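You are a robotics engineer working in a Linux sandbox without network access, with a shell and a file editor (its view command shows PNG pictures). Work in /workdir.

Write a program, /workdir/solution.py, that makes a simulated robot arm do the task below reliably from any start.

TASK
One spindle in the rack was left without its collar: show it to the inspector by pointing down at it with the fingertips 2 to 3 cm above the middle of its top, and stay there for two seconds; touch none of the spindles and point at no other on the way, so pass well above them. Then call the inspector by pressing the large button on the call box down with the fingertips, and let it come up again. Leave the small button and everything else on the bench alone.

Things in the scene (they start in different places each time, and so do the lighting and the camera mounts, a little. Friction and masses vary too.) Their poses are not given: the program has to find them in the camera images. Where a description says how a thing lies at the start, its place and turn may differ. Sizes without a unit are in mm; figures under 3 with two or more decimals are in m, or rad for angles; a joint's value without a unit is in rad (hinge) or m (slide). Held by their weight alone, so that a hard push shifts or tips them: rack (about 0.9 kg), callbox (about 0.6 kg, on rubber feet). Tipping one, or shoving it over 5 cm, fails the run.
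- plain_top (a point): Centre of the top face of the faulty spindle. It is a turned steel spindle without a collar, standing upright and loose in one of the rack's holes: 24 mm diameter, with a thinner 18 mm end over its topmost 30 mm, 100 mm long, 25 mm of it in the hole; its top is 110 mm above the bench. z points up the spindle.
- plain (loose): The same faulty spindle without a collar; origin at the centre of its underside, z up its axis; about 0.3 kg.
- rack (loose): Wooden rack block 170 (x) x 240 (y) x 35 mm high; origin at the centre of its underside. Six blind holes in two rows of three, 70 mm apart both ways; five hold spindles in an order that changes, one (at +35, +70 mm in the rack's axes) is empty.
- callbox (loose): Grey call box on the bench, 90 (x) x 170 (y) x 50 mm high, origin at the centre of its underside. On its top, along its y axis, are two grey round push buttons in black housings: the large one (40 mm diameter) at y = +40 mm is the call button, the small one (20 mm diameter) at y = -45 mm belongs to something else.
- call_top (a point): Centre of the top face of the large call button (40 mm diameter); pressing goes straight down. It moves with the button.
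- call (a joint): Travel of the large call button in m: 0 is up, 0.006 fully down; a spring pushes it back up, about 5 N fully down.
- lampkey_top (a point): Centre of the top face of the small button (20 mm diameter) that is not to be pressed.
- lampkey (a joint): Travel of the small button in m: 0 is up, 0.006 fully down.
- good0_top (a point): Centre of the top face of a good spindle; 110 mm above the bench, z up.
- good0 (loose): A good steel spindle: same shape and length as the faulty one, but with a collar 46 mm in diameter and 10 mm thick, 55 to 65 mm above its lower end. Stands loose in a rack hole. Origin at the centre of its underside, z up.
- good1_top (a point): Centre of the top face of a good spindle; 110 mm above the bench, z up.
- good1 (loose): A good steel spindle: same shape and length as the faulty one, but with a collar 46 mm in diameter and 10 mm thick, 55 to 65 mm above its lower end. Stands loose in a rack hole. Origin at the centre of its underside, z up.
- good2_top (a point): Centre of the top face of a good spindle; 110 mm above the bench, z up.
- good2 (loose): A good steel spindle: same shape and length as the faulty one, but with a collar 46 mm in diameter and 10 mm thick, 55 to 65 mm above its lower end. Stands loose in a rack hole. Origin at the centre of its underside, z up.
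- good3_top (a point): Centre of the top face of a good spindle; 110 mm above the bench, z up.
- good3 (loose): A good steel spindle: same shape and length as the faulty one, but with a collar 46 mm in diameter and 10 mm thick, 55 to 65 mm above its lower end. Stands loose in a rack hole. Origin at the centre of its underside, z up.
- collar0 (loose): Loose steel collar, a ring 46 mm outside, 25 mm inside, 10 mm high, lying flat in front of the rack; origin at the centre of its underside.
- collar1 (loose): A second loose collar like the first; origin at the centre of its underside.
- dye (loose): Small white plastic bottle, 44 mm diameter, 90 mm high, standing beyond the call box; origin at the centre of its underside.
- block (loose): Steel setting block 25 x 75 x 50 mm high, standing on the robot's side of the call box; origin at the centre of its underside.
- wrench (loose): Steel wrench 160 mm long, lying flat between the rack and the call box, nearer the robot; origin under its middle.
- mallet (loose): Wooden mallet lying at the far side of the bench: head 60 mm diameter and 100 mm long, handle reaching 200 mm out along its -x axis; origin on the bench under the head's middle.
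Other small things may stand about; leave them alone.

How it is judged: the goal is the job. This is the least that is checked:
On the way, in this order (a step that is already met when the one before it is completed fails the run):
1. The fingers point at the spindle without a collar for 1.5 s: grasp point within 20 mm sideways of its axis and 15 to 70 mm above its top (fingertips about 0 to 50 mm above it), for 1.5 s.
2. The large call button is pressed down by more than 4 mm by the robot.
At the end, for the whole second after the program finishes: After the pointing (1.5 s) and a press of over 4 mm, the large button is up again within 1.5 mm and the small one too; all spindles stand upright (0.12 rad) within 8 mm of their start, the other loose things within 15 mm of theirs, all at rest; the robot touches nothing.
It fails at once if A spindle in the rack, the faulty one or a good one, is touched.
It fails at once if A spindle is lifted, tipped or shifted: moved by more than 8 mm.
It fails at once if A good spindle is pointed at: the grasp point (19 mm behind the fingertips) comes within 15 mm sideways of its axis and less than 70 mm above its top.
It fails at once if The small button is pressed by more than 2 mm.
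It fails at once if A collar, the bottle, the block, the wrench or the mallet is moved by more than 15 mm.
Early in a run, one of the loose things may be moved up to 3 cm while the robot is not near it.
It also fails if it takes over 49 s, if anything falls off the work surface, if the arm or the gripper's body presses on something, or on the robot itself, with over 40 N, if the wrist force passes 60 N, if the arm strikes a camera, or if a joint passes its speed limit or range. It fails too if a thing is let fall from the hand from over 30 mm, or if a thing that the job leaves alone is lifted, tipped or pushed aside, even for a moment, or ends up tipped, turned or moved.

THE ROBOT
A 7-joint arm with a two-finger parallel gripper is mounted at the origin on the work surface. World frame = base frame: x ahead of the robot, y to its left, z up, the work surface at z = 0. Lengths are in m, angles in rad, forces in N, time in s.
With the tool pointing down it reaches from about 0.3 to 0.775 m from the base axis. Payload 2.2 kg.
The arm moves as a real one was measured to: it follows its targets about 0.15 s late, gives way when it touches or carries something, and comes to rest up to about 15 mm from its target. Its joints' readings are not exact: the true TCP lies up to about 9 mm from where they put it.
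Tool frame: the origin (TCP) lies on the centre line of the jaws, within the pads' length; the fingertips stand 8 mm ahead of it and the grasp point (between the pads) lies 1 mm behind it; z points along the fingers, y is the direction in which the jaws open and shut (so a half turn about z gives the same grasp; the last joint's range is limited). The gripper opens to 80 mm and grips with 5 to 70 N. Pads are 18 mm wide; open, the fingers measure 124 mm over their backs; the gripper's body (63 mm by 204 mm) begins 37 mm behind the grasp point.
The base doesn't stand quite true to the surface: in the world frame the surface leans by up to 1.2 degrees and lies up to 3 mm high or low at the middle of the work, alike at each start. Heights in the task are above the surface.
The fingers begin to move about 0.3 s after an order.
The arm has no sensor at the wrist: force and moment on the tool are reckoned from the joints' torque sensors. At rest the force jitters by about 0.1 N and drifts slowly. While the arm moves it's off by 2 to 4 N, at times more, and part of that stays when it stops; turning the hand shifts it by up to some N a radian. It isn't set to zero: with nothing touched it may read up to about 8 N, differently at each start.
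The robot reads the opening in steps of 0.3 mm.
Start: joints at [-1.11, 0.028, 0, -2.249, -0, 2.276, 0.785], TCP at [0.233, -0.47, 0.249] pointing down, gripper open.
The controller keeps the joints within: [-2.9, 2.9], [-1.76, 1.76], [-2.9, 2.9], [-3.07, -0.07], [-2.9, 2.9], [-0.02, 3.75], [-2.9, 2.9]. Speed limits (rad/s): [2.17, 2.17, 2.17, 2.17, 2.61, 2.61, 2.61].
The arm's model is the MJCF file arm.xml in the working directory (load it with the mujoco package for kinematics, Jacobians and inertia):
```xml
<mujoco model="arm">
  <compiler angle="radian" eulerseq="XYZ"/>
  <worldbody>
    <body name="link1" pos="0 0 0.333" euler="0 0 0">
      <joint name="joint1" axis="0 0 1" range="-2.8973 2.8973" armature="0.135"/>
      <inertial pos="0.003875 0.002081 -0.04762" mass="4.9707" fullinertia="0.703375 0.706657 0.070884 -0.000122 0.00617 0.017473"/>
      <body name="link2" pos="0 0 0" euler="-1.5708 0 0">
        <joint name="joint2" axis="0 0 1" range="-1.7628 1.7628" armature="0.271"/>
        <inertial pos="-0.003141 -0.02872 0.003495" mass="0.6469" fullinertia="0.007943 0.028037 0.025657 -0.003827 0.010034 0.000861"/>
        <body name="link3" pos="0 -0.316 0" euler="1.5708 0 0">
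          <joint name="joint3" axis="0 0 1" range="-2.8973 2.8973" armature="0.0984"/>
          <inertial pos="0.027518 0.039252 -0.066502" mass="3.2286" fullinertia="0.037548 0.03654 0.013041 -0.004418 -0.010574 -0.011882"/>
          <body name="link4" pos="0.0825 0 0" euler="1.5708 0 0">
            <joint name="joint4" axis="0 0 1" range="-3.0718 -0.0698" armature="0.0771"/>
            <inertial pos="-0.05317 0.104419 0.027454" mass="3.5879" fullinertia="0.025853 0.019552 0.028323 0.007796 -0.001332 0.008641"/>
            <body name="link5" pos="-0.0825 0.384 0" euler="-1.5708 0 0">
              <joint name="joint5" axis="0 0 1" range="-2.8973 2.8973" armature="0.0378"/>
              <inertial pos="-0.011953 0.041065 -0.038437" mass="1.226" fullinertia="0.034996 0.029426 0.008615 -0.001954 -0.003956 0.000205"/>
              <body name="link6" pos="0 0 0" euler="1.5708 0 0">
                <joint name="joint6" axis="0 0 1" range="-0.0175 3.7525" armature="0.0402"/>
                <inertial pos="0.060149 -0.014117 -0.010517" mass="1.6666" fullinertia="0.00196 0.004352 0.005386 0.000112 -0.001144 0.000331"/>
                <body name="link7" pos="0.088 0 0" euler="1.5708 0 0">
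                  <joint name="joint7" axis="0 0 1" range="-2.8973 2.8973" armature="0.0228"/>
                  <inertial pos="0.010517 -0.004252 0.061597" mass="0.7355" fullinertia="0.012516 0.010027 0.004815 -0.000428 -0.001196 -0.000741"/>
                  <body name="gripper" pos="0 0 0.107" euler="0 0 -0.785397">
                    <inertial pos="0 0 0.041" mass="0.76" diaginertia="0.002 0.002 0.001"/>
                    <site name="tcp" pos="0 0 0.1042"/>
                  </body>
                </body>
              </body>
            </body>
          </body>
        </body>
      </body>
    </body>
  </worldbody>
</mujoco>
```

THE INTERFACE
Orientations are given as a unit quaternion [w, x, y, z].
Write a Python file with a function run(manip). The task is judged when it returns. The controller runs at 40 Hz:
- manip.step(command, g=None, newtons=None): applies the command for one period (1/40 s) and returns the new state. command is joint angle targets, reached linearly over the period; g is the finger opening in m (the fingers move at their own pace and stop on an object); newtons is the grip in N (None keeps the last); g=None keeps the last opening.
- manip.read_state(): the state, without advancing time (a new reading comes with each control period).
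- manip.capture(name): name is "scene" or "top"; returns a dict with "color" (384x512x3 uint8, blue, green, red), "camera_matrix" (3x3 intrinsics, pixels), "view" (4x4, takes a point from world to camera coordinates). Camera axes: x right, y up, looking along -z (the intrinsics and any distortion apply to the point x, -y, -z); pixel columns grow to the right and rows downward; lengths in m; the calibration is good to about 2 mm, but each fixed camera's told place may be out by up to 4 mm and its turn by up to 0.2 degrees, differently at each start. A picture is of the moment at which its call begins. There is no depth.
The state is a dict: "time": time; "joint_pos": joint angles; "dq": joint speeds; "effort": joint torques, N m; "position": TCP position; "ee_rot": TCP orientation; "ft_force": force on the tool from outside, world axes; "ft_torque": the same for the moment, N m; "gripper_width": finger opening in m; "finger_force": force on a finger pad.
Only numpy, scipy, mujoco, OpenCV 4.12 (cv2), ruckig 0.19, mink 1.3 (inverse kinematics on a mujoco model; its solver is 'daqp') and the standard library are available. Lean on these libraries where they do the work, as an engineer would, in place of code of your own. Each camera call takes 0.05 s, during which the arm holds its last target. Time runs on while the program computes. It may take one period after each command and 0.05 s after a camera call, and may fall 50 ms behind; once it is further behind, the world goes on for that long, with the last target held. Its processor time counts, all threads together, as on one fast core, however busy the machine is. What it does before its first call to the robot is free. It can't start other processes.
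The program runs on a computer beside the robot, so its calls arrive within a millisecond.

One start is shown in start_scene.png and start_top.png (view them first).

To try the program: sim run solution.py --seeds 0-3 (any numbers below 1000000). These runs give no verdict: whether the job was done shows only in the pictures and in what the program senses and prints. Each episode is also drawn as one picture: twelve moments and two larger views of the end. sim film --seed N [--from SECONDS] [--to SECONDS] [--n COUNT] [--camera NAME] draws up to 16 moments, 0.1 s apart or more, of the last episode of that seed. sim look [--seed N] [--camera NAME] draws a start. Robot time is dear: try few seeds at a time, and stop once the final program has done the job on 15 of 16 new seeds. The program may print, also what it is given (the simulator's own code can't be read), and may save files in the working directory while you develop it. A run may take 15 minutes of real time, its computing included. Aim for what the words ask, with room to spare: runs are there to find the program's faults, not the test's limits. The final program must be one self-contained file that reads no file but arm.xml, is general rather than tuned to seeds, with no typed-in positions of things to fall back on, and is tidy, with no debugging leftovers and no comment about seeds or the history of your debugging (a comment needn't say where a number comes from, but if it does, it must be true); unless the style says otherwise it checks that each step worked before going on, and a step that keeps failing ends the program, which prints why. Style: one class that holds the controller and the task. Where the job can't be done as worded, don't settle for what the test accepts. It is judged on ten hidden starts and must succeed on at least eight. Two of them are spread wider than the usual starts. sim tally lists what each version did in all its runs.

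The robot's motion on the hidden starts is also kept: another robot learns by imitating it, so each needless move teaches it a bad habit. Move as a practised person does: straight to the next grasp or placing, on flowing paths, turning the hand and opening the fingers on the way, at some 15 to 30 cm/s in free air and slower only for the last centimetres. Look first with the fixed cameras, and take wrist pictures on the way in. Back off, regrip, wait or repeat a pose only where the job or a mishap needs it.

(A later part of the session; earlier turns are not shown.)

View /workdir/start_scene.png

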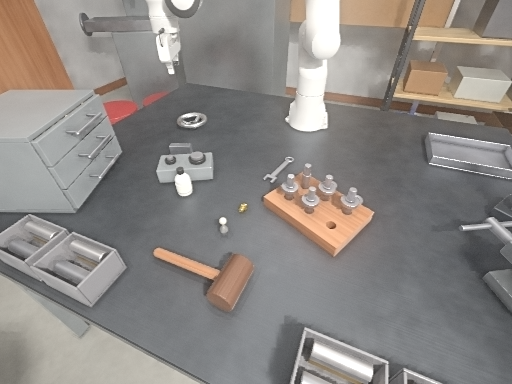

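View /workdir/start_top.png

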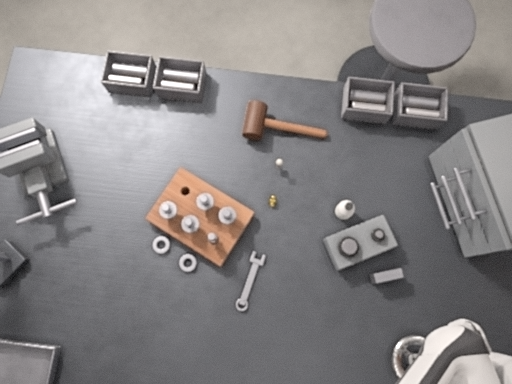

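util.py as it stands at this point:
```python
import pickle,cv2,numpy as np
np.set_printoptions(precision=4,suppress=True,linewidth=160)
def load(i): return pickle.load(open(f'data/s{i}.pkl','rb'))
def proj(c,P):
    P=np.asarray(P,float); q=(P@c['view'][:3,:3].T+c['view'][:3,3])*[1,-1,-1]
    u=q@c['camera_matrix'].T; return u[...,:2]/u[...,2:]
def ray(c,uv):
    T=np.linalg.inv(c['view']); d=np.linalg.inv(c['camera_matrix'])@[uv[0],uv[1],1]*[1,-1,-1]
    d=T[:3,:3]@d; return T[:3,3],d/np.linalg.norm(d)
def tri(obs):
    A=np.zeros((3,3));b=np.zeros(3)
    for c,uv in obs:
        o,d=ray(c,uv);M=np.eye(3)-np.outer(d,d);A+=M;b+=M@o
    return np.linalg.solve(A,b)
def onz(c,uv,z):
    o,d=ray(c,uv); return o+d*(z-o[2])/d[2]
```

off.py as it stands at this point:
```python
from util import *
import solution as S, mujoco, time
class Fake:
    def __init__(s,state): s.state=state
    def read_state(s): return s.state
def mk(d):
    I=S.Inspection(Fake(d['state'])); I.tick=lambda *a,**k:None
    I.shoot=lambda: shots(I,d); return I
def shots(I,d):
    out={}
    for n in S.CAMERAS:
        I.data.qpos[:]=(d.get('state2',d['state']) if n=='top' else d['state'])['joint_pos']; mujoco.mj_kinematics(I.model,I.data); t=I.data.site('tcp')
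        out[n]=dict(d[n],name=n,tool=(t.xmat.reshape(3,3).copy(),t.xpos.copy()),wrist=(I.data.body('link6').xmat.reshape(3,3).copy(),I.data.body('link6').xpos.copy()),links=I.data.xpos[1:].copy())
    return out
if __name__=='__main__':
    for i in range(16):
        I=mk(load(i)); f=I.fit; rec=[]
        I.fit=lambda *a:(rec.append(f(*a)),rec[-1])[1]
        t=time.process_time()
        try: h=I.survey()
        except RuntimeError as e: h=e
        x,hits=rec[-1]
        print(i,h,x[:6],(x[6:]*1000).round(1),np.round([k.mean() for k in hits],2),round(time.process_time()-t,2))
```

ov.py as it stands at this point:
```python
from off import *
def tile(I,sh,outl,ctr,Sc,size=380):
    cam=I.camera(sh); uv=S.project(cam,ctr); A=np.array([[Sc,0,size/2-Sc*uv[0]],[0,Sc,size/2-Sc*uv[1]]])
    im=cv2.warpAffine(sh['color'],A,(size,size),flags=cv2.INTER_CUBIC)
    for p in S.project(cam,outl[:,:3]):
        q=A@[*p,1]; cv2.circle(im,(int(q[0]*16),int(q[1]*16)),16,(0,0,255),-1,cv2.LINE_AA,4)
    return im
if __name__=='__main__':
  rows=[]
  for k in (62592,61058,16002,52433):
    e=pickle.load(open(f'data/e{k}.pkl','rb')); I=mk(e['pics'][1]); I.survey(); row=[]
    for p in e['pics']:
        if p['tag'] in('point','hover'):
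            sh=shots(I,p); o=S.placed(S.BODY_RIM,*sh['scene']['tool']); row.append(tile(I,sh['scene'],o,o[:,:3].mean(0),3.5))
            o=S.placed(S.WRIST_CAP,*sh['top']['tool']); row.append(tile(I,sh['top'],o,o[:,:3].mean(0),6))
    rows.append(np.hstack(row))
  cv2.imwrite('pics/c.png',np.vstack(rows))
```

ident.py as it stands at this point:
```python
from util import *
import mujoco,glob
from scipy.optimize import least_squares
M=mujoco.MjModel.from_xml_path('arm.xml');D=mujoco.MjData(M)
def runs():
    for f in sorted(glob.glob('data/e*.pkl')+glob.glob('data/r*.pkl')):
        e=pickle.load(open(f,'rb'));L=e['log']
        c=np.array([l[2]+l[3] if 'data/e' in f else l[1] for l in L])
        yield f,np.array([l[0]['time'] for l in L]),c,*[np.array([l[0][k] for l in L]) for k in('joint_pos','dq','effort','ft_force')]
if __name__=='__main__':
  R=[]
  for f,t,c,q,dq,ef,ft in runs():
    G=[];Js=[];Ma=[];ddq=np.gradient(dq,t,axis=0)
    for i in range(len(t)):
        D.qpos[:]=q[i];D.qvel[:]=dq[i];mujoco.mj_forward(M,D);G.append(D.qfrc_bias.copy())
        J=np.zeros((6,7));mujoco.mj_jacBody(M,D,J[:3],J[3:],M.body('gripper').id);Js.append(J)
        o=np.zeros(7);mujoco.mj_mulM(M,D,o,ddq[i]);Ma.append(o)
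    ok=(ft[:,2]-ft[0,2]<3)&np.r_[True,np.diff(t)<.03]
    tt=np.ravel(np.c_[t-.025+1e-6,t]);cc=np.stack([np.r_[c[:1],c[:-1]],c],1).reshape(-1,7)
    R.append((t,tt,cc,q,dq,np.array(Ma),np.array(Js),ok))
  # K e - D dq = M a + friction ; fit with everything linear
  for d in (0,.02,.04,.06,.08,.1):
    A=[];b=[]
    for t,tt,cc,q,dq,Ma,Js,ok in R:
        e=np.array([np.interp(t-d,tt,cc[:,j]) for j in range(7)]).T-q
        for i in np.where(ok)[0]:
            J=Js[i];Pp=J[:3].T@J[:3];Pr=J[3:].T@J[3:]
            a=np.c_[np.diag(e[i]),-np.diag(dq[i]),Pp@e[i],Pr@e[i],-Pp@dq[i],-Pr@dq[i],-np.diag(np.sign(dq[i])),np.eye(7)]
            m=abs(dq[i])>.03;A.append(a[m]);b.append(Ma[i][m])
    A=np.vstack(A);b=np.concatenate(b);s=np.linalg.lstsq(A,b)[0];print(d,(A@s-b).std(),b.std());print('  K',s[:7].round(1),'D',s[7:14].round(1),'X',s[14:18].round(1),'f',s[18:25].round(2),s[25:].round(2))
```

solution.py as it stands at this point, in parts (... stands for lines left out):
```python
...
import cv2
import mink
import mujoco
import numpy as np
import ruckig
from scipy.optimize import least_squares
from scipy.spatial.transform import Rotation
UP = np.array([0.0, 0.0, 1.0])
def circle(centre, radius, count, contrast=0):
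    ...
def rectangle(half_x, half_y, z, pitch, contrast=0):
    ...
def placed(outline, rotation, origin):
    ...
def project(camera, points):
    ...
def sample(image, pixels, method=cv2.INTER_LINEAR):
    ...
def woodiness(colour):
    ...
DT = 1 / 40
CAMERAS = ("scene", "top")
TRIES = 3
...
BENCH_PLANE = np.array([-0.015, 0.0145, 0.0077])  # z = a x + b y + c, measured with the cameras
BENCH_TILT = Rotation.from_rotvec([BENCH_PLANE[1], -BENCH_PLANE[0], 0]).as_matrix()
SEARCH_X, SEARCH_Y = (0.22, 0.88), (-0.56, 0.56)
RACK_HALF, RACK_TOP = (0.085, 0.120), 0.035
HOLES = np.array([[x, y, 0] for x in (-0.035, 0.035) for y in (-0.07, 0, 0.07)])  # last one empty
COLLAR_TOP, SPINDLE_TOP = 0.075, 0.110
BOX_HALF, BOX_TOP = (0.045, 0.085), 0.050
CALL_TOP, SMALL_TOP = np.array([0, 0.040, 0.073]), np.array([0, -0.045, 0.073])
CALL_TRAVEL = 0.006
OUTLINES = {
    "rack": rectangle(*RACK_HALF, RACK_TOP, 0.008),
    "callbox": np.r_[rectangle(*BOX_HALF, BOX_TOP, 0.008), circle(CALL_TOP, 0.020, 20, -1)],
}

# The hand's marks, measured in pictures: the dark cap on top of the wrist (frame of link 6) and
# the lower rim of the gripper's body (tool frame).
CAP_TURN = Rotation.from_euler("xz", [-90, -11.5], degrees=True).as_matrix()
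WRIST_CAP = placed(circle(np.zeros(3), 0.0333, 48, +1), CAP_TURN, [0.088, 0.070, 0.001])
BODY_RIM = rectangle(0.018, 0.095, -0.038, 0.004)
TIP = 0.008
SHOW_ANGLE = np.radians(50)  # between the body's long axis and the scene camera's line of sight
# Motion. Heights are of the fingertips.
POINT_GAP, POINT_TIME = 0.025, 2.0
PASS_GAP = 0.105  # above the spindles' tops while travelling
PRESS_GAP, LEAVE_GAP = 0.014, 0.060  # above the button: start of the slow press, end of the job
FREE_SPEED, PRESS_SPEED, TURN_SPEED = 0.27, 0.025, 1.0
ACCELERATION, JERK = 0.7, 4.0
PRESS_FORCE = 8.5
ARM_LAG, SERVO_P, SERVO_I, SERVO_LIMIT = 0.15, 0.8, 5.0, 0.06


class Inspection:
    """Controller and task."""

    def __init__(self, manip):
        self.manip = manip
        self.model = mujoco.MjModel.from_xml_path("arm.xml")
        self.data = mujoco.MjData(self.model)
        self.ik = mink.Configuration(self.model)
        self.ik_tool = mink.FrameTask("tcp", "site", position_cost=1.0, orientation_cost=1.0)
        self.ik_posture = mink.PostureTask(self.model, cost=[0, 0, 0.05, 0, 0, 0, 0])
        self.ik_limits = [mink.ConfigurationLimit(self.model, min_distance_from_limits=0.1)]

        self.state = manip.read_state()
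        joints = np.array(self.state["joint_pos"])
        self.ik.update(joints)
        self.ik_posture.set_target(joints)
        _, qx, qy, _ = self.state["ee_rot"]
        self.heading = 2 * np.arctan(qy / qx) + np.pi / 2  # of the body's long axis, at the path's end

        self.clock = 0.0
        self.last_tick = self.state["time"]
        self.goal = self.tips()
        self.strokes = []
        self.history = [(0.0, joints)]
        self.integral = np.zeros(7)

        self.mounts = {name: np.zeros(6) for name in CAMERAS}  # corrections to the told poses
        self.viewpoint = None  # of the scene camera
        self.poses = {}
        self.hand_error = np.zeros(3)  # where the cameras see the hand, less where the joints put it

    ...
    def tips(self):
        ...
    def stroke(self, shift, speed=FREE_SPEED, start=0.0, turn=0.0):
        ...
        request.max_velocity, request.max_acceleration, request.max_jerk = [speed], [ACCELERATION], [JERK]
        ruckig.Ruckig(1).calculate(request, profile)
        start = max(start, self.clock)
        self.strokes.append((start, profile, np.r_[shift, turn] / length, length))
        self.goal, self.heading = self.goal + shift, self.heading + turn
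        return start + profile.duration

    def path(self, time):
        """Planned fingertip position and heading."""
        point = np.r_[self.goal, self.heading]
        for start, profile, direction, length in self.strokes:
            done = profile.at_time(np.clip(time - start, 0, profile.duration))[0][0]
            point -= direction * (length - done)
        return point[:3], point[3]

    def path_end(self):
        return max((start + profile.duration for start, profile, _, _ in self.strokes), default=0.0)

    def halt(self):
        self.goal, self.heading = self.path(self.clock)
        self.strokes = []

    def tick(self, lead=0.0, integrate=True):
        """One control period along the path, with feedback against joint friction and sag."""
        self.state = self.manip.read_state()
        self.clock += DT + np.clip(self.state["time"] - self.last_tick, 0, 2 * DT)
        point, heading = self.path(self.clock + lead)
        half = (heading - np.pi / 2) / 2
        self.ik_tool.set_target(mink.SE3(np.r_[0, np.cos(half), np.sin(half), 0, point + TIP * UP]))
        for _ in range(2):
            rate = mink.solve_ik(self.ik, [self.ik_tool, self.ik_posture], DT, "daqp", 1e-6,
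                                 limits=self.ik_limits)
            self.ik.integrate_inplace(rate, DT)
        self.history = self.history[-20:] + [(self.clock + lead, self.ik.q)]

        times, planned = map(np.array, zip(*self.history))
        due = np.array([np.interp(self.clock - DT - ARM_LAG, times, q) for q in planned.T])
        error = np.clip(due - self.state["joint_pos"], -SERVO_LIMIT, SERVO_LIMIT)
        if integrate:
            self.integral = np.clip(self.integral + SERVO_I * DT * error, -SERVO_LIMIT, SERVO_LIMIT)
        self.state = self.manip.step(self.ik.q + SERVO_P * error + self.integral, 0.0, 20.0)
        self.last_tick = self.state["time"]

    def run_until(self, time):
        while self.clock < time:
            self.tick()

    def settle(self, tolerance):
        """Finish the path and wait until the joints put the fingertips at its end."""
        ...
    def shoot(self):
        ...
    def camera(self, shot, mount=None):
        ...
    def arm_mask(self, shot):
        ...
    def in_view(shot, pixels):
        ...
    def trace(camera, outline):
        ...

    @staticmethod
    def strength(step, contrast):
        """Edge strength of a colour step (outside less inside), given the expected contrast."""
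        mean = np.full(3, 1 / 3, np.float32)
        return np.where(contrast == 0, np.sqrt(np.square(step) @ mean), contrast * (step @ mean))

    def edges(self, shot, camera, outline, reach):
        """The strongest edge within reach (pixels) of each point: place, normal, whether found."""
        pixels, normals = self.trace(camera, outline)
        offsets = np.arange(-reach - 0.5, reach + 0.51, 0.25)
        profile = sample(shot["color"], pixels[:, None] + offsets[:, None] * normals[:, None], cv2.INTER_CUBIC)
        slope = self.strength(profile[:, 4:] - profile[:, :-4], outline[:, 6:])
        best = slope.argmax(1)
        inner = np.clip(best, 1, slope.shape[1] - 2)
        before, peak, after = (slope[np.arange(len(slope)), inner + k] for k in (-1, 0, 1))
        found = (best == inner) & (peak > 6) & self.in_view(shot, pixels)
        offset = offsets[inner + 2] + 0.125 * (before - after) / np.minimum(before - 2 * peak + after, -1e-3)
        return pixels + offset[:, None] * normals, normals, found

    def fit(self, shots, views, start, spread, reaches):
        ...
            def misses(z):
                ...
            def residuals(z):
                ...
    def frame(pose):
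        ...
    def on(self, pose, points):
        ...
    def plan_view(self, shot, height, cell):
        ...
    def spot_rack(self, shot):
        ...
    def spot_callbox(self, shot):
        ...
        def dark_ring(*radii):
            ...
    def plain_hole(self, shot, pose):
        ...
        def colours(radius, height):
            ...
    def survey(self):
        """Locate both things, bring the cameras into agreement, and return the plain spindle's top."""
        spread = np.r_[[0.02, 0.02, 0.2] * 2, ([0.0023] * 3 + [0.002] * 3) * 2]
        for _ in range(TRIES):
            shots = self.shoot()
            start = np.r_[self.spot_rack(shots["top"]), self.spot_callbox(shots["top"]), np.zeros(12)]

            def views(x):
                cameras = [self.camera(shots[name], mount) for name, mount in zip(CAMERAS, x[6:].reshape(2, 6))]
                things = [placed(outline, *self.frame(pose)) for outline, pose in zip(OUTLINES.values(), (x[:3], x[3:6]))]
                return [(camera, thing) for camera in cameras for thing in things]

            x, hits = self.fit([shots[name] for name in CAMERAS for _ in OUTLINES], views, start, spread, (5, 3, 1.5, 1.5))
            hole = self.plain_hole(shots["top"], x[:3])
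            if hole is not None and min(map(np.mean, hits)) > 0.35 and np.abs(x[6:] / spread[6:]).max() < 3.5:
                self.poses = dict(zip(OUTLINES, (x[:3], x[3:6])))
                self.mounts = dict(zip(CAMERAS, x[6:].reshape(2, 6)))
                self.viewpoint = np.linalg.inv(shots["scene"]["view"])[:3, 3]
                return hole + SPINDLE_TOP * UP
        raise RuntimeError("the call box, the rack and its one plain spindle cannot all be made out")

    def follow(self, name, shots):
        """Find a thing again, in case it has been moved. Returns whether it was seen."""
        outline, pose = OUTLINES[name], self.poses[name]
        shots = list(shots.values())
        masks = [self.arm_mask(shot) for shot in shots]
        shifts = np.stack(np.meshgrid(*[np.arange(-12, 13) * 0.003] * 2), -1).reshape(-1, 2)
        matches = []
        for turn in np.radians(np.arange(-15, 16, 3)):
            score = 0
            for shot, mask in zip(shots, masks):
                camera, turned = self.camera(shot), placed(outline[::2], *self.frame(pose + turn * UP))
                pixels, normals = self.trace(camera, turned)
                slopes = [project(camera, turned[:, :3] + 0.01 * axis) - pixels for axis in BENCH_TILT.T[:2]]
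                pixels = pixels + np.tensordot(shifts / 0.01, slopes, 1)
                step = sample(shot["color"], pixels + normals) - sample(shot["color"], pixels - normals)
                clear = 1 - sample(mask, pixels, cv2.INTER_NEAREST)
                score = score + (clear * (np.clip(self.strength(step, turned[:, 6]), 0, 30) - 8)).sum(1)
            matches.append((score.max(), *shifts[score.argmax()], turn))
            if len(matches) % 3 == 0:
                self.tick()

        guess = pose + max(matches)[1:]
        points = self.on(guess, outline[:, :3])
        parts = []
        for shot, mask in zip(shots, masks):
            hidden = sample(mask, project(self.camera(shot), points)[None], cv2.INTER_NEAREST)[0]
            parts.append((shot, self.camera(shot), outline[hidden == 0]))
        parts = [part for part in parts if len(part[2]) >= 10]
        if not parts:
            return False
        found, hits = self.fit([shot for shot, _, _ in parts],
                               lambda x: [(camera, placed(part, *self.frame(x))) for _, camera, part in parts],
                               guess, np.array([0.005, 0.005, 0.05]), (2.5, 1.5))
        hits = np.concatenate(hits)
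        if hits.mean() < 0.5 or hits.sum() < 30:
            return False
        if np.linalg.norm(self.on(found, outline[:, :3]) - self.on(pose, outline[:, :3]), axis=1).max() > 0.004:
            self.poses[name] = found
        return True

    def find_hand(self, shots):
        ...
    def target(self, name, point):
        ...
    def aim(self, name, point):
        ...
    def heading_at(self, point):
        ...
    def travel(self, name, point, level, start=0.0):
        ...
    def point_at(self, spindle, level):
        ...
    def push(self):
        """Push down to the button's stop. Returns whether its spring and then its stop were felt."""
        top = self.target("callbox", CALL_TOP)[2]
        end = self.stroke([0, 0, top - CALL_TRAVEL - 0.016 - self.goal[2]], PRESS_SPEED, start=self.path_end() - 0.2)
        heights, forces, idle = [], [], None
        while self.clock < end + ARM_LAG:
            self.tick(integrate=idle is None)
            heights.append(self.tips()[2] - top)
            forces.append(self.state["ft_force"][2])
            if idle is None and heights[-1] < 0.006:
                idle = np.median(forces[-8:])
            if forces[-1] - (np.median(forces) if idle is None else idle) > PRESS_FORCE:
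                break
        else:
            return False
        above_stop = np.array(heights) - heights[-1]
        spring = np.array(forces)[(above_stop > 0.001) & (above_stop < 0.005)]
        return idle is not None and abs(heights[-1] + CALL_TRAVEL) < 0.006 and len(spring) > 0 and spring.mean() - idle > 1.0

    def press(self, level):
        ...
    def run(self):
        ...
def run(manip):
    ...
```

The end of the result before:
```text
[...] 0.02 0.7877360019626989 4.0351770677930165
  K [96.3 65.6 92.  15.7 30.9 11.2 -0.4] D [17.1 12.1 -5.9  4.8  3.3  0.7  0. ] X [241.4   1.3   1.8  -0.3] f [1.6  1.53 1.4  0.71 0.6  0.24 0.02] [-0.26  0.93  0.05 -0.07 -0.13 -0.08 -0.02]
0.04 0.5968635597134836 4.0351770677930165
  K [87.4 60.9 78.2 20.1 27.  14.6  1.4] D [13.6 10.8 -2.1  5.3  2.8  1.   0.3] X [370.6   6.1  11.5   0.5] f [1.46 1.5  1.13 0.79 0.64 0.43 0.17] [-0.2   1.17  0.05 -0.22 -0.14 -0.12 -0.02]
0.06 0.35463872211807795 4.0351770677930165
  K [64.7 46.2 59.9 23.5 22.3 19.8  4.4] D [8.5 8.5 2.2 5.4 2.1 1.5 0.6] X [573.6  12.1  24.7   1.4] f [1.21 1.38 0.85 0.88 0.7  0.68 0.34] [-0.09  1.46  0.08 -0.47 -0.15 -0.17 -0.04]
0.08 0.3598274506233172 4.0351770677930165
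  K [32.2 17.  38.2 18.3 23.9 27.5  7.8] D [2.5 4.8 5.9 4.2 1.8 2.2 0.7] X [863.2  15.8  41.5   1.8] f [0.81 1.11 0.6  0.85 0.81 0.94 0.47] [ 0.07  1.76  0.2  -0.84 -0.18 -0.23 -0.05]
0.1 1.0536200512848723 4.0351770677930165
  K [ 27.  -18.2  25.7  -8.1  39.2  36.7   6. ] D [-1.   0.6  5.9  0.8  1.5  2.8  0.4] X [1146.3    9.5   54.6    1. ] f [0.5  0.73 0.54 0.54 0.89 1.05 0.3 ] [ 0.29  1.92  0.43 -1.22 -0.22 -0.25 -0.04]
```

```bash
cd /workdir; sed -i 's/for d in (0,.02,.04,.06,.08,.1)/for d in (.065,.07,.075)/' ident.py; python ident.py
cat > plant.py <<'E'
from util import *
import mujoco
from scipy.spatial.transform import Rotation as Ro
class Plant:
    def __init__(s,q0,fs=1.,delay=.07,bias=(0,1.6,.15,-.65,-.16,-.2,-.04)):
        s.M=mujoco.MjModel.from_xml_path('arm.xml');s.M.opt.timestep=.0025;s.M.opt.noslip_iterations=5
        s.M.dof_frictionloss[:]=fs*np.array([1.0,1.25,.72,.87,.75,.82,.41]);s.M.dof_solimp[:,:2]=.999;s.D=mujoco.MjData(s.M);s.D.qpos[:]=q0
        s.T=[-1,0];s.C=[np.array(q0)]*2;s.delay=delay;s.bias=np.array(bias);mujoco.mj_forward(s.M,s.D)
    def read_state(s):
        t=s.D.site('tcp');return dict(time=s.D.time,joint_pos=s.D.qpos.copy(),dq=s.D.qvel.copy(),position=t.xpos.copy(),ee_rot=Ro.from_matrix(t.xmat.reshape(3,3)).as_quat(scalar_first=True),ft_force=np.zeros(3))
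    def step(s,c,*a):
        D,M=s.D,s.M;s.T=s.T[-8:]+[D.time+.025];s.C=s.C[-8:]+[np.array(c)];C=np.array(s.C)
        for k in range(10):
            e=np.array([np.interp(D.time-s.delay,s.T,C[:,j]) for j in range(7)])-D.qpos
            J=np.zeros((6,7));mujoco.mj_jacBody(M,D,J[:3],J[3:],8)
            D.qfrc_applied[:]=D.qfrc_bias+s.bias+np.array([40,30,50,25,35,25,10])*e-np.array([4,6,5,5,3,2,1])*D.qvel+J.T@(np.repeat([750,15],3)*(J@e)-np.repeat([37,2],3)*(J@D.qvel))
            mujoco.mj_step(M,D)
        return s.read_state()
    def hold(s): s.step(s.C[-1]);s.step(s.C[-1])
if __name__=='__main__':
    from ident import runs
    for f,t,c,q,dq,ef,ft in runs():
        P=Plant(q[0]);er=[];D=mujoco.MjData(P.M)
        for i in range(1,len(t)):
            if t[i]-t[0]>(9 if 'data/r' in f else 11): break
            for k in range(round((t[i]-t[i-1])/.025)-1): P.step(P.C[-1])
            s=P.step(c[i]);D.qpos[:]=q[i];mujoco.mj_kinematics(P.M,D);er.append(s['position']-D.site('tcp').xpos)
        print(f,np.sqrt((np.array(er)**2).mean(0))*1000,abs(np.array(er)).max(0)*1000)
E
python plant.py
```

```text
0.065 0.29171258222471885 4.0351770677930165
  K [56.7 40.3 54.7 23.5 21.7 21.5  5.3] D [7.  7.7 3.3 5.3 2.  1.7 0.6] X [639.1  13.5  28.7   1.6] f [1.12 1.33 0.78 0.89 0.73 0.75 0.39] [-0.06  1.54  0.1  -0.55 -0.16 -0.18 -0.04]
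0.07 0.259001568817745 4.0351770677930165
  K [47.9 33.2 49.  22.7 21.8 23.4  6.3] D [5.5 6.8 4.3 5.1 1.9 1.8 0.7] X [711.2  14.7  33.1   1.7] f [1.01 1.27 0.71 0.89 0.75 0.82 0.43] [-0.02  1.62  0.13 -0.64 -0.16 -0.2  -0.05]
0.075 0.29523662188955696 4.0351770677930165
  K [38.9 24.9 43.1 20.8 22.8 25.4  7.3] D [3.8 5.7 5.3 4.7 1.9 2.  0.7] X [788.6  15.4  37.8   1.8] f [0.9  1.19 0.65 0.87 0.78 0.88 0.46] [ 0.03  1.69  0.16 -0.74 -0.17 -0.22 -0.05]
data/e16002.pkl [0.7501 0.3612 0.7662] [1.8648 0.9198 1.8956]
data/e52433.pkl [0.6203 0.579  0.5439] [2.3436 2.1443 1.1183]
data/e61058.pkl [0.5157 0.3469 0.9739] [1.546  0.6076 1.8395]
data/e62592.pkl [1.0976 0.2721 0.5079] [1.8526 0.7953 1.6785]
data/r35423.pkl [0.3541 0.3437 0.4489] [1.5413 1.0196 1.2532]
data/r40412.pkl [0.4277 0.3493 0.2545] [1.0977 1.0908 0.5346]
data/r81444.pkl [0.6888 0.7265 0.9963] [1.5105 1.8699 1.9322]
data/r86217.pkl [0.4932 0.3676 0.6581] [1.6442 1.2691 1.9165]
```

```bash
cd /workdir; python - <<'E'
s=open('solution.py').read()
def rep(a,b):
    global s
    assert s.count(a)==1,a
    s=s.replace(a,b)
def between(a,b,new):
    global s
    i=s.index(a);j=s.index(b,i);s=s[:i]+new+s[j:]
rep("ARM_LAG, SERVO_P, SERVO_I, SERVO_LIMIT = 0.15, 0.8, 5.0, 0.06\n",'''
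# The arm's own servo, fitted to logged motion: springs and dampers at the joints and at the flange.
JOINT_SPRING, JOINT_DAMPER = np.diag([40, 30, 50, 25, 35, 25, 10]), np.diag([4, 6, 5, 5, 3, 2, 1])
FLANGE_SPRING, FLANGE_DAMPER = np.diag([750] * 3 + [15] * 3), np.diag([37] * 3 + [2] * 3)
FRICTION = np.array([1.0, 1.25, 0.7, 0.9, 0.75, 0.8, 0.4])
DELAY = 0.07
TRIM_RATE, TRIM_LIMIT = 2.0, 0.05
''')
between("    def path(self","    def path_end",'''    def path(self, time):
        """Planned position, velocity and acceleration (rows) of the fingertips' x, y, z and heading."""
        motion = np.zeros((3, 4))
        motion[0] = *self.goal, self.heading
        for start, profile, direction, length in self.strokes:
            (done,), (speed,), (acceleration,) = profile.at_time(np.clip(time - start, 0, profile.duration))
            motion += np.outer([done - length, speed, acceleration], direction)
        return motion

''')
rep("        self.goal, self.heading = self.path(self.clock)\n        self.strokes = []","        here = self.path(self.clock)[0]\n        self.goal, self.heading, self.strokes = here[:3], here[3], []")
between("    def tick(self","    def run_until",'''    def feedforward(self, rates):
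        """Offset of the joint targets that makes the servo pay for inertia, damping and friction."""
        tool, flange, inertia = np.zeros((6, 7)), np.zeros((6, 7)), np.zeros(7)
        mujoco.mj_jacSite(self.model, self.ik.data, tool[:3], tool[3:], self.model.site("tcp").id)
        mujoco.mj_jacBody(self.model, self.ik.data, flange[:3], flange[3:], self.model.body("gripper").id)
        tool[:, 2] = 0  # the third joint is kept still
        speed, acceleration = np.insert(rates, [3, 3], 0, axis=1) @ np.linalg.pinv(tool).T
        mujoco.mj_crb(self.model, self.ik.data)
        mujoco.mj_mulM(self.model, self.ik.data, inertia, acceleration)
        torque = inertia + (JOINT_DAMPER + flange.T @ FLANGE_DAMPER @ flange) @ speed + FRICTION * np.tanh(speed / 0.015)
        return np.linalg.solve(JOINT_SPRING + flange.T @ FLANGE_SPRING @ flange, torque)

    def tick(self, lead=0.0, trim=True):
        """One control period along the path, fingers shut; a slow trim takes out the remaining sag."""
        self.state = self.manip.read_state()
        self.clock += DT + np.clip(self.state["time"] - self.last_tick, 0, 2 * DT)
        motion = self.path(self.clock + lead)
        half = (motion[0, 3] - np.pi / 2) / 2
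        self.ik_tool.set_target(mink.SE3(np.r_[0, np.cos(half), np.sin(half), 0, motion[0, :3] + TIP * UP]))
        for _ in range(2):
            rate = mink.solve_ik(self.ik, [self.ik_tool, self.ik_posture], DT, "daqp", 1e-6, limits=self.ik_limits)
            self.ik.integrate_inplace(rate, DT)
        self.history = self.history[-10:] + [(self.clock + lead, self.ik.q)]
        if trim:
            times, planned = map(np.array, zip(*self.history))
            due = np.array([np.interp(self.clock - DT - DELAY, times, q) for q in planned.T])
            self.trim = np.clip(self.trim + TRIM_RATE * DT * (due - self.state["joint_pos"]), -TRIM_LIMIT, TRIM_LIMIT)
        self.state = self.manip.step(self.ik.q + self.feedforward(motion[1:]) + self.trim, 0.0, 20.0)
        self.last_tick = self.state["time"]

''')
s=s.replace("ARM_LAG","DELAY").replace("self.integral","self.trim").replace("integrate=","trim=")
open('solution.py','w').write(s)
E
sed -i 's/I.path(I.clock-ARM_LAG)/(I.path(I.clock-DELAY)[0,:3],0)/' wrap.txt
cat > tm.py <<'E'
from plant import *
import solution as S,time
q0=np.array([-1.1101,0.0307,0.0001,-2.2481,0,2.2763,0.7854])
def trial(sp,bt,fs,delay,verbose=False):
    P=Plant(q0,fs,delay); I=S.Inspection(P); I.viewpoint=np.array([1.05,.18,.54]); L=[]
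    st=P.step
    def step(c,*a):
        s=st(c);I.state=s;L.append((s['time'],I.tips(),I.path(I.clock-S.DELAY)[0,:3],s['dq'],s['joint_pos']));return s
    I.manip=type('W',(),dict(step=staticmethod(step),read_state=P.read_state))
    tg={'rack':np.array([*sp,.135]),'callbox':np.array([*bt,.087])};I.target=lambda n,p:tg[n]
    def aim(n,p):
        for k in range(2): I.tick();I.tick(lead=S.DT);st(P.C[-1]);st(P.C[-1])
        for k in range(10): I.tick()
        I.stroke(np.array([.002,-.003,.003]),speed=.1)
    I.aim=aim;I.run_until(.4);I.travel('rack',0,.215);te=I.path_end()
    I.run_until(te+S.DELAY);e0=I.tips()-I.goal
    try: I.settle(.002)
    except RuntimeError: pass
    ts=I.clock-te;I.run_until(I.clock+2);e1=I.tips()-I.goal
    r=I.stroke([0,0,.215-I.goal[2]]);I.travel('callbox',0,.215,r-.45);I.run_until(I.path_end()+S.DELAY);e2=I.tips()-I.goal
    E=np.array([a[1]-a[2] for a in L]);Q=np.array([a[4] for a in L])
    print(sp,fs,delay,'arr',(e0*1000).round(1),'settle',round(ts,2),(e1*1000).round(1),'box',(e2*1000).round(1),'max',(abs(E).max(0)*1000).round(1),'dq',abs(np.array([a[3] for a in L])).max().round(2),'q7',Q[:,6].max().round(2),'q4',Q[:,3].max().round(2))
    if verbose:
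        for a in L[::2]: print(round(a[0],2),(a[1]*1000).round(1),((a[1]-a[2])*1000).round(1))
if __name__=='__main__':
  for sp,bt in (((.62,-.19),(.62,.27)),((.42,.21),(.47,-.14)),((.5,-.38),(.55,.36)),((.73,.2),(.66,-.1)),((.6,-.05),(.45,.2))):
    for fs,d in ((1,.07),(.6,.06),(1.4,.085)): trial(sp,bt,fs,d)
E
python tm.py
```

```text
(0.62, -0.19) 1 0.07 arr [0.6 0.3 0.2] settle 0.07 [ 0.2  0.1 -0. ] box [-0.5  0.3 -0.2] max [2.2 2.3 2.5] dq 0.87 q7 2.22 q4 -1.68
(0.62, -0.19) 0.6 0.06 arr [-0.7 -1.7  1.6] settle 0.3 [0.1 0.3 0. ] box [ 0.5 -0.   1.2] max [3.1 3.6 2.7] dq 0.85 q7 2.22 q4 -1.68
(0.62, -0.19) 1.4 0.085 arr [ 2.   3.3 -1.9] settle 1.12 [-0. -0.  0.] box [ 0.6  2.2 -2.9] max [5.  7.  4.4] dq 0.91 q7 2.23 q4 -1.68
(0.42, 0.21) 1 0.07 arr [0.3 0.2 0.3] settle 0.08 [0.3 0.2 0.3] box [-0.   0.4 -0.3] max [1.5 1.2 2.7] dq 0.78 q7 2.43 q4 -2.25
(0.42, 0.21) 0.6 0.06 arr [-0.1 -2.5  1.7] settle 0.65 [-0.   0.1  0. ] box [0.9 0.3 1.2] max [4.4 4.4 3. ] dq 0.77 q7 2.43 q4 -2.25
(0.42, 0.21) 1.4 0.085 arr [ 0.1  4.7 -1.9] settle 1.5 [-0.1 -0.1  0. ] box [ 1.  -2.2 -3. ] max [4.7 5.7 4.5] dq 0.78 q7 2.44 q4 -2.25
(0.5, -0.38) 1 0.07 arr [0.5 0.  0.2] settle 0.09 [ 0.5 -0.   0.2] box [-0.5  0.1 -0.1] max [2.5 1.4 2. ] dq 1.01 q7 2.41 q4 -1.77
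(0.5, -0.38) 0.6 0.06 arr [-1.2 -1.4  1.6] settle 0.27 [ 0.2  0.2 -0. ] box [ 0.6 -0.2  1.3] max [3.9 3.3 2.4] dq 0.98 q7 2.4 q4 -1.78
(0.5, -0.38) 1.4 0.085 arr [ 2.7  2.3 -2.1] settle 1.12 [-0.2  0.1  0.2] box [ 0.4  2.8 -2.9] max [5.5 5.4 4.3] dq 1.03 q7 2.41 q4 -1.76
(0.73, 0.2) 1 0.07 arr [0.7 0.5 0.1] settle 0.08 [ 0.3  0.4 -0.5] box [-0.1  0.1 -0.2] max [2.9 2.4 2.6] dq 1.18 q7 2.45 q4 -1.2
(0.73, 0.2) 0.6 0.06 arr [ 0.4 -1.6  1.7] settle 0.23 [-0.   0.2  0. ] box [ 2.1 -0.2  1.1] max [3.5 3.2 4.1] dq 1.18 q7 2.45 q4 -1.16
(0.73, 0.2) 1.4 0.085 arr [ 0.5  3.3 -1.9] settle 1.3 [1.4 0.4 2.4] box [-2.7 -1.4 -2.6] max [4.9 4.8 5.3] dq 1.19 q7 2.46 q4 -1.19
(0.6, -0.05) 1 0.07 arr [0.7 0.3 0.2] settle 0.07 [ 0.2  0.3 -0.2] box [-0.4  0.5 -0.4] max [2.4 2.7 2.6] dq 1.09 q7 1.93 q4 -2.0
(0.6, -0.05) 0.6 0.06 arr [-0.9 -1.7  1.7] settle 0.37 [0.  0.3 0. ] box [2.  0.3 1.1] max [3.6 3.8 4.5] dq 1.05 q7 1.93 q4 -1.98
(0.6, -0.05) 1.4 0.085 arr [ 2.2  3.6 -2.1] settle 1.25 [-0.  -0.1  0. ] box [-3.4  1.6 -3. ] max [4.5 7.9 5.7] dq 1.09 q7 1.95 q4 -2.0
```

```bash
cd /workdir; python - <<'E'
s=open('solution.py').read()
def rep(a,b):
    global s
    assert s.count(a)==1,a
    s=s.replace(a,b)
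def between(a,b,new):
    global s
    i=s.index(a);j=s.index(b,i);s=s[:i]+new+s[j:]
rep('''OUTLINES = {''','''WALLS = {"rack": RACK_TOP, "callbox": BOX_TOP}
OUTLINES = {''')
rep('''    def edges(self, shot''','''    def distinct(self, shot, name, pose):
        """The part of a thing's outline that cannot be mistaken for the foot of the wall below it."""
        camera, outline = self.camera(shot), placed(OUTLINES[name], *self.frame(pose))
        pixels, normals = self.trace(camera, outline)
        wall = ((project(camera, outline[:, :3] - WALLS[name] * UP) - pixels) * normals).sum(1)
        return OUTLINES[name][(wall < 0.7) | (wall > 6) | (outline[:, 6] != 0)]

    def edges(self, shot''')
between('''            start = np.r_[self.spot_rack''','''            hole = self.plain_hole''','''            rough = {"rack": self.spot_rack(shots["top"]), "callbox": self.spot_callbox(shots["top"])}
            parts = [(shot, name, self.distinct(shot, name, pose))
                     for shot in shots.values() for name, pose in rough.items()]

            def views(x):
                frames = dict(zip(rough, map(self.frame, x[:6].reshape(2, 3))))
                cameras = {name: self.camera(shots[name], mount) for name, mount in zip(CAMERAS, x[6:].reshape(2, 6))}
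                return [(cameras[shot["name"]], placed(part, *frames[name])) for shot, name, part in parts]

            start = np.r_[rough["rack"], rough["callbox"], np.zeros(12)]
            x, hits = self.fit([shot for shot, _, _ in parts], views, start, spread, (5, 3, 1.5, 1.5))
''')
between('''        points = self.on(guess, outline''','''        parts = [part for part in parts if''','''        parts = []
        for shot, mask in zip(shots, masks):
            camera, part = self.camera(shot), self.distinct(shot, name, guess)
            hidden = sample(mask, project(camera, self.on(guess, part[:, :3]))[None], cv2.INTER_NEAREST)[0]
            parts.append((shot, camera, part[hidden == 0]))
''')
open('solution.py','w').write(s)
E
python off.py
cat > tf.py <<'E'
from off import *
import glob,sys
rng=np.random.default_rng(0);bad=0;n=0
for f in sorted(glob.glob('data/r*.pkl')):
    e=pickle.load(open(f,'rb')); I=mk(e['pics'][0]); I.survey(); true={k:v.copy() for k,v in I.poses.items()}; out=[]
    fit=I.fit; rec=[]; I.fit=lambda *a:(rec.append(fit(*a)),rec[-1])[1]
    for p in e['pics'][1:]:
        sh=shots(I,p); tcp=sh['top']['tool'][1]
        near=min(true,key=lambda k:np.linalg.norm(true[k][:2]-tcp[:2]))
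        for name in {near,'callbox'}:
            er=[];hs=[]
            for k in range(3):
                a=rng.uniform(0,6.28); I.poses[name]=true[name]+(k>0)*np.array([.03*np.cos(a),.03*np.sin(a),rng.uniform(-.2,.2)])
                ok=I.follow(name,sh); pt=e['spindle'][0] if name=='rack' else S.CALL_TOP
                er.append(np.linalg.norm(I.on(rec[-1][0],pt)-I.on(true[name],pt))*1000*(1 if ok else -1)); h=np.concatenate(rec[-1][1]); hs.append(h.mean())
            out.append(f"{name[0]}:{max(er,key=abs):.1f}({min(hs):.2f},{h.sum()})")
    print(f,*out)
E
python tf.py
```

```text
0 [-0.035  0.     0.11 ] [ 0.4501  0.1929 -0.5394  0.4696 -0.1851  0.0854] [ 0.3 -2.8 -0.2  0.7  0.2 -2.8 -0.5 -2.  -1.7  1.8 -0.7  1.9] [0.75 0.9  0.99 1.  ] 0.21
1 [ 0.035 -0.07   0.11 ] [ 0.6198 -0.1422  0.798   0.6531  0.1951  0.1363] [-1.8  2.   1.7 -1.5 -1.9  0.6 -1.6  0.5 -1.  -0.2 -1.9  0.5] [0.85 0.63 1.   1.  ] 0.18
2 [0.035 0.    0.11 ] [ 0.5334  0.2515 -0.2325  0.579  -0.1535 -0.4911] [ 1.1  0.6  2.3 -1.6  0.5 -1.6  0.2 -2.1 -2.2  2.   0.2  1.1] [0.84 0.89 0.95 1.  ] 0.17
3 [-0.035 -0.07   0.11 ] [ 0.5511 -0.3231 -0.2915  0.5508  0.326  -0.0224] [ 0.9  1.1  1.  -0.1  0.1  2.4  0.8 -0.4 -0.1  0.3  1.1 -1.4] [0.65 0.95 1.   0.98] 0.19
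4 [-0.035 -0.07   0.11 ] [ 0.5728  0.1979 -0.2491  0.5221 -0.2796 -0.082 ] [ 0.7 -1.2 -0.7 -1.4 -1.3 -3.2  0.5  0.   1.7  0.6  0.6  3.4] [0.75 0.92 1.   1.  ] 0.19
5 [0.035 0.    0.11 ] [ 0.4615 -0.1768  0.04    0.4944  0.2334 -0.2931] [-0.7 -0.6 -2.5 -0.1 -1.6  0.2  0.   1.1 -2.3 -1.   1.4  0.5] [0.74 0.92 0.94 1.  ] 0.2
6 [-0.035  0.07   0.11 ] [ 0.4533  0.1676 -0.1489  0.5105 -0.2405  0.124 ] [ 0.1  0.7 -1.  -1.  -0.  -1.1  0.5  0.8 -1.5 -0.6  0.1  0.8] [0.82 0.9  1.   1.  ] 0.2
7 [ 0.035 -0.07   0.11 ] [ 0.6001 -0.1128 -0.2737  0.6309  0.2366  0.6828] [ 0.4  0.2 -0.2  0.5  0.2  2.9  0.4 -0.  -0.7  0.1  1.  -2.1] [0.78 0.9  1.   1.  ] 0.2
8 [-0.035  0.07   0.11 ] [ 0.53    0.1736 -0.131   0.543  -0.167  -0.1593] [ 0.   1.5  0.7 -1.9  0.3  0.1  0.1  0.  -1.5  0.1  0.2 -0.3] [0.9  0.9  1.   0.94] 0.2
9 [-0.035  0.     0.11 ] [ 0.6363 -0.3034  0.2934  0.6515  0.2851  0.5073] [ 1.7 -1.   2.3 -0.3 -0.7  0.5  0.5 -2.7  0.5  2.7 -0.1  1.1] [0.73 0.77 1.   0.98] 0.19
10 [-0.035 -0.07   0.11 ] [ 0.6342  0.2335 -0.2909  0.6248 -0.1681  0.5292] [ 1.  -0.1 -0.5 -1.8 -0.3 -2.9  1.  -0.2 -1.2  0.8  0.5  2.7] [0.88 0.92 1.   1.  ] 0.2
11 [-0.035  0.07   0.11 ] [ 0.4768  0.1819 -0.697   0.4471 -0.3203 -0.4132] [-1.   1.2  0.2 -1.4  0.  -1.3 -0.7  0.5 -1.9 -0.3 -0.7  0.5] [0.81 0.88 1.   1.  ] 0.2
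12 [ 0.035 -0.07   0.11 ] [ 0.6321 -0.1406 -0.2112  0.6326  0.2666 -0.5629] [-0.4  1.   0.7 -0.2 -0.6  2.3 -0.3  0.1 -1.   0.2  0.1 -1.3] [0.72 0.9  1.   0.95] 0.2
13 [-0.035  0.     0.11 ] [ 0.5361 -0.2264 -0.5835  0.5877  0.2442 -0.2497] [ 0.  -0.8  1.3 -0.1  0.5  1.7 -0.6 -1.6 -1.3  1.3  0.3 -1.6] [0.72 0.95 1.   1.  ] 0.18
14 [-0.035 -0.07   0.11 ] [ 0.6442 -0.1653  0.367   0.6747  0.1847  0.122 ] [-0.6  1.   0.7 -0.6 -1.  -1.4 -0.4  0.2 -0.3 -0.1 -0.6  1.5] [0.83 0.9  0.86 1.  ] 0.17
15 [-0.035  0.     0.11 ] [ 0.6595  0.2233 -0.2476  0.6275 -0.1396  0.0009] [-0.9  0.2  0.9 -1.6  0.1 -2.6 -1.  -0.3 -0.1  0.6 -1.9  1.5] [0.89 0.93 1.   0.9 ] 0.18
data/r35423.pkl r:0.4(0.82,113) c:0.0(0.96,130) r:0.4(0.79,102) c:0.0(0.96,130) r:0.3(0.79,103) c:0.1(0.96,130) c:0.8(0.94,94)
data/r40412.pkl r:14.4(0.67,93) c:0.1(0.96,141) r:12.2(0.59,58) c:0.1(0.96,140) r:10.0(0.68,53) c:0.2(0.95,140) r:8.4(0.69,54) c:0.1(0.96,140) c:0.5(0.90,66)
data/r81444.pkl r:0.3(0.84,125) c:0.0(0.93,138) r:0.1(0.79,101) c:0.1(0.94,138) r:0.2(0.82,116) c:0.1(0.94,138)
data/r86217.pkl r:0.5(0.88,116) c:0.4(0.94,128) r:0.4(0.86,122) c:0.4(0.94,128) r:0.5(0.87,121) c:0.4(0.94,128) c:0.2(0.92,93)
```

```bash
cd /workdir; cat > ov3.py <<'E'
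from ov import *
import sys
e=pickle.load(open(f'data/r{sys.argv[1]}.pkl','rb')); I=mk(e['pics'][0]); I.survey(); rows=[];name=sys.argv[2];p0=I.poses[name].copy()
for k in map(int,sys.argv[3:]):
    sh=shots(I,e['pics'][k]); I.poses[name]=p0; I.follow(name,sh); row=[]
    for n in S.CAMERAS:
        o=S.placed(I.distinct(sh[n],name,I.poses[name]),*I.frame(I.poses[name])); row.append(tile(I,sh[n],o,I.frame(p0)[1]+[0,0,.04],5,600))
    rows.append(np.hstack(row)); print(I.poses[name]-p0)
cv2.imwrite('pics/c.png',np.vstack(rows))
E
python ov3.py 40412 rack 0 1 -1
```

View /workdir/pics/c.png

```text
[0. 0. 0.]
[-0.0002  0.0084  0.0007]
[0. 0. 0.]
```

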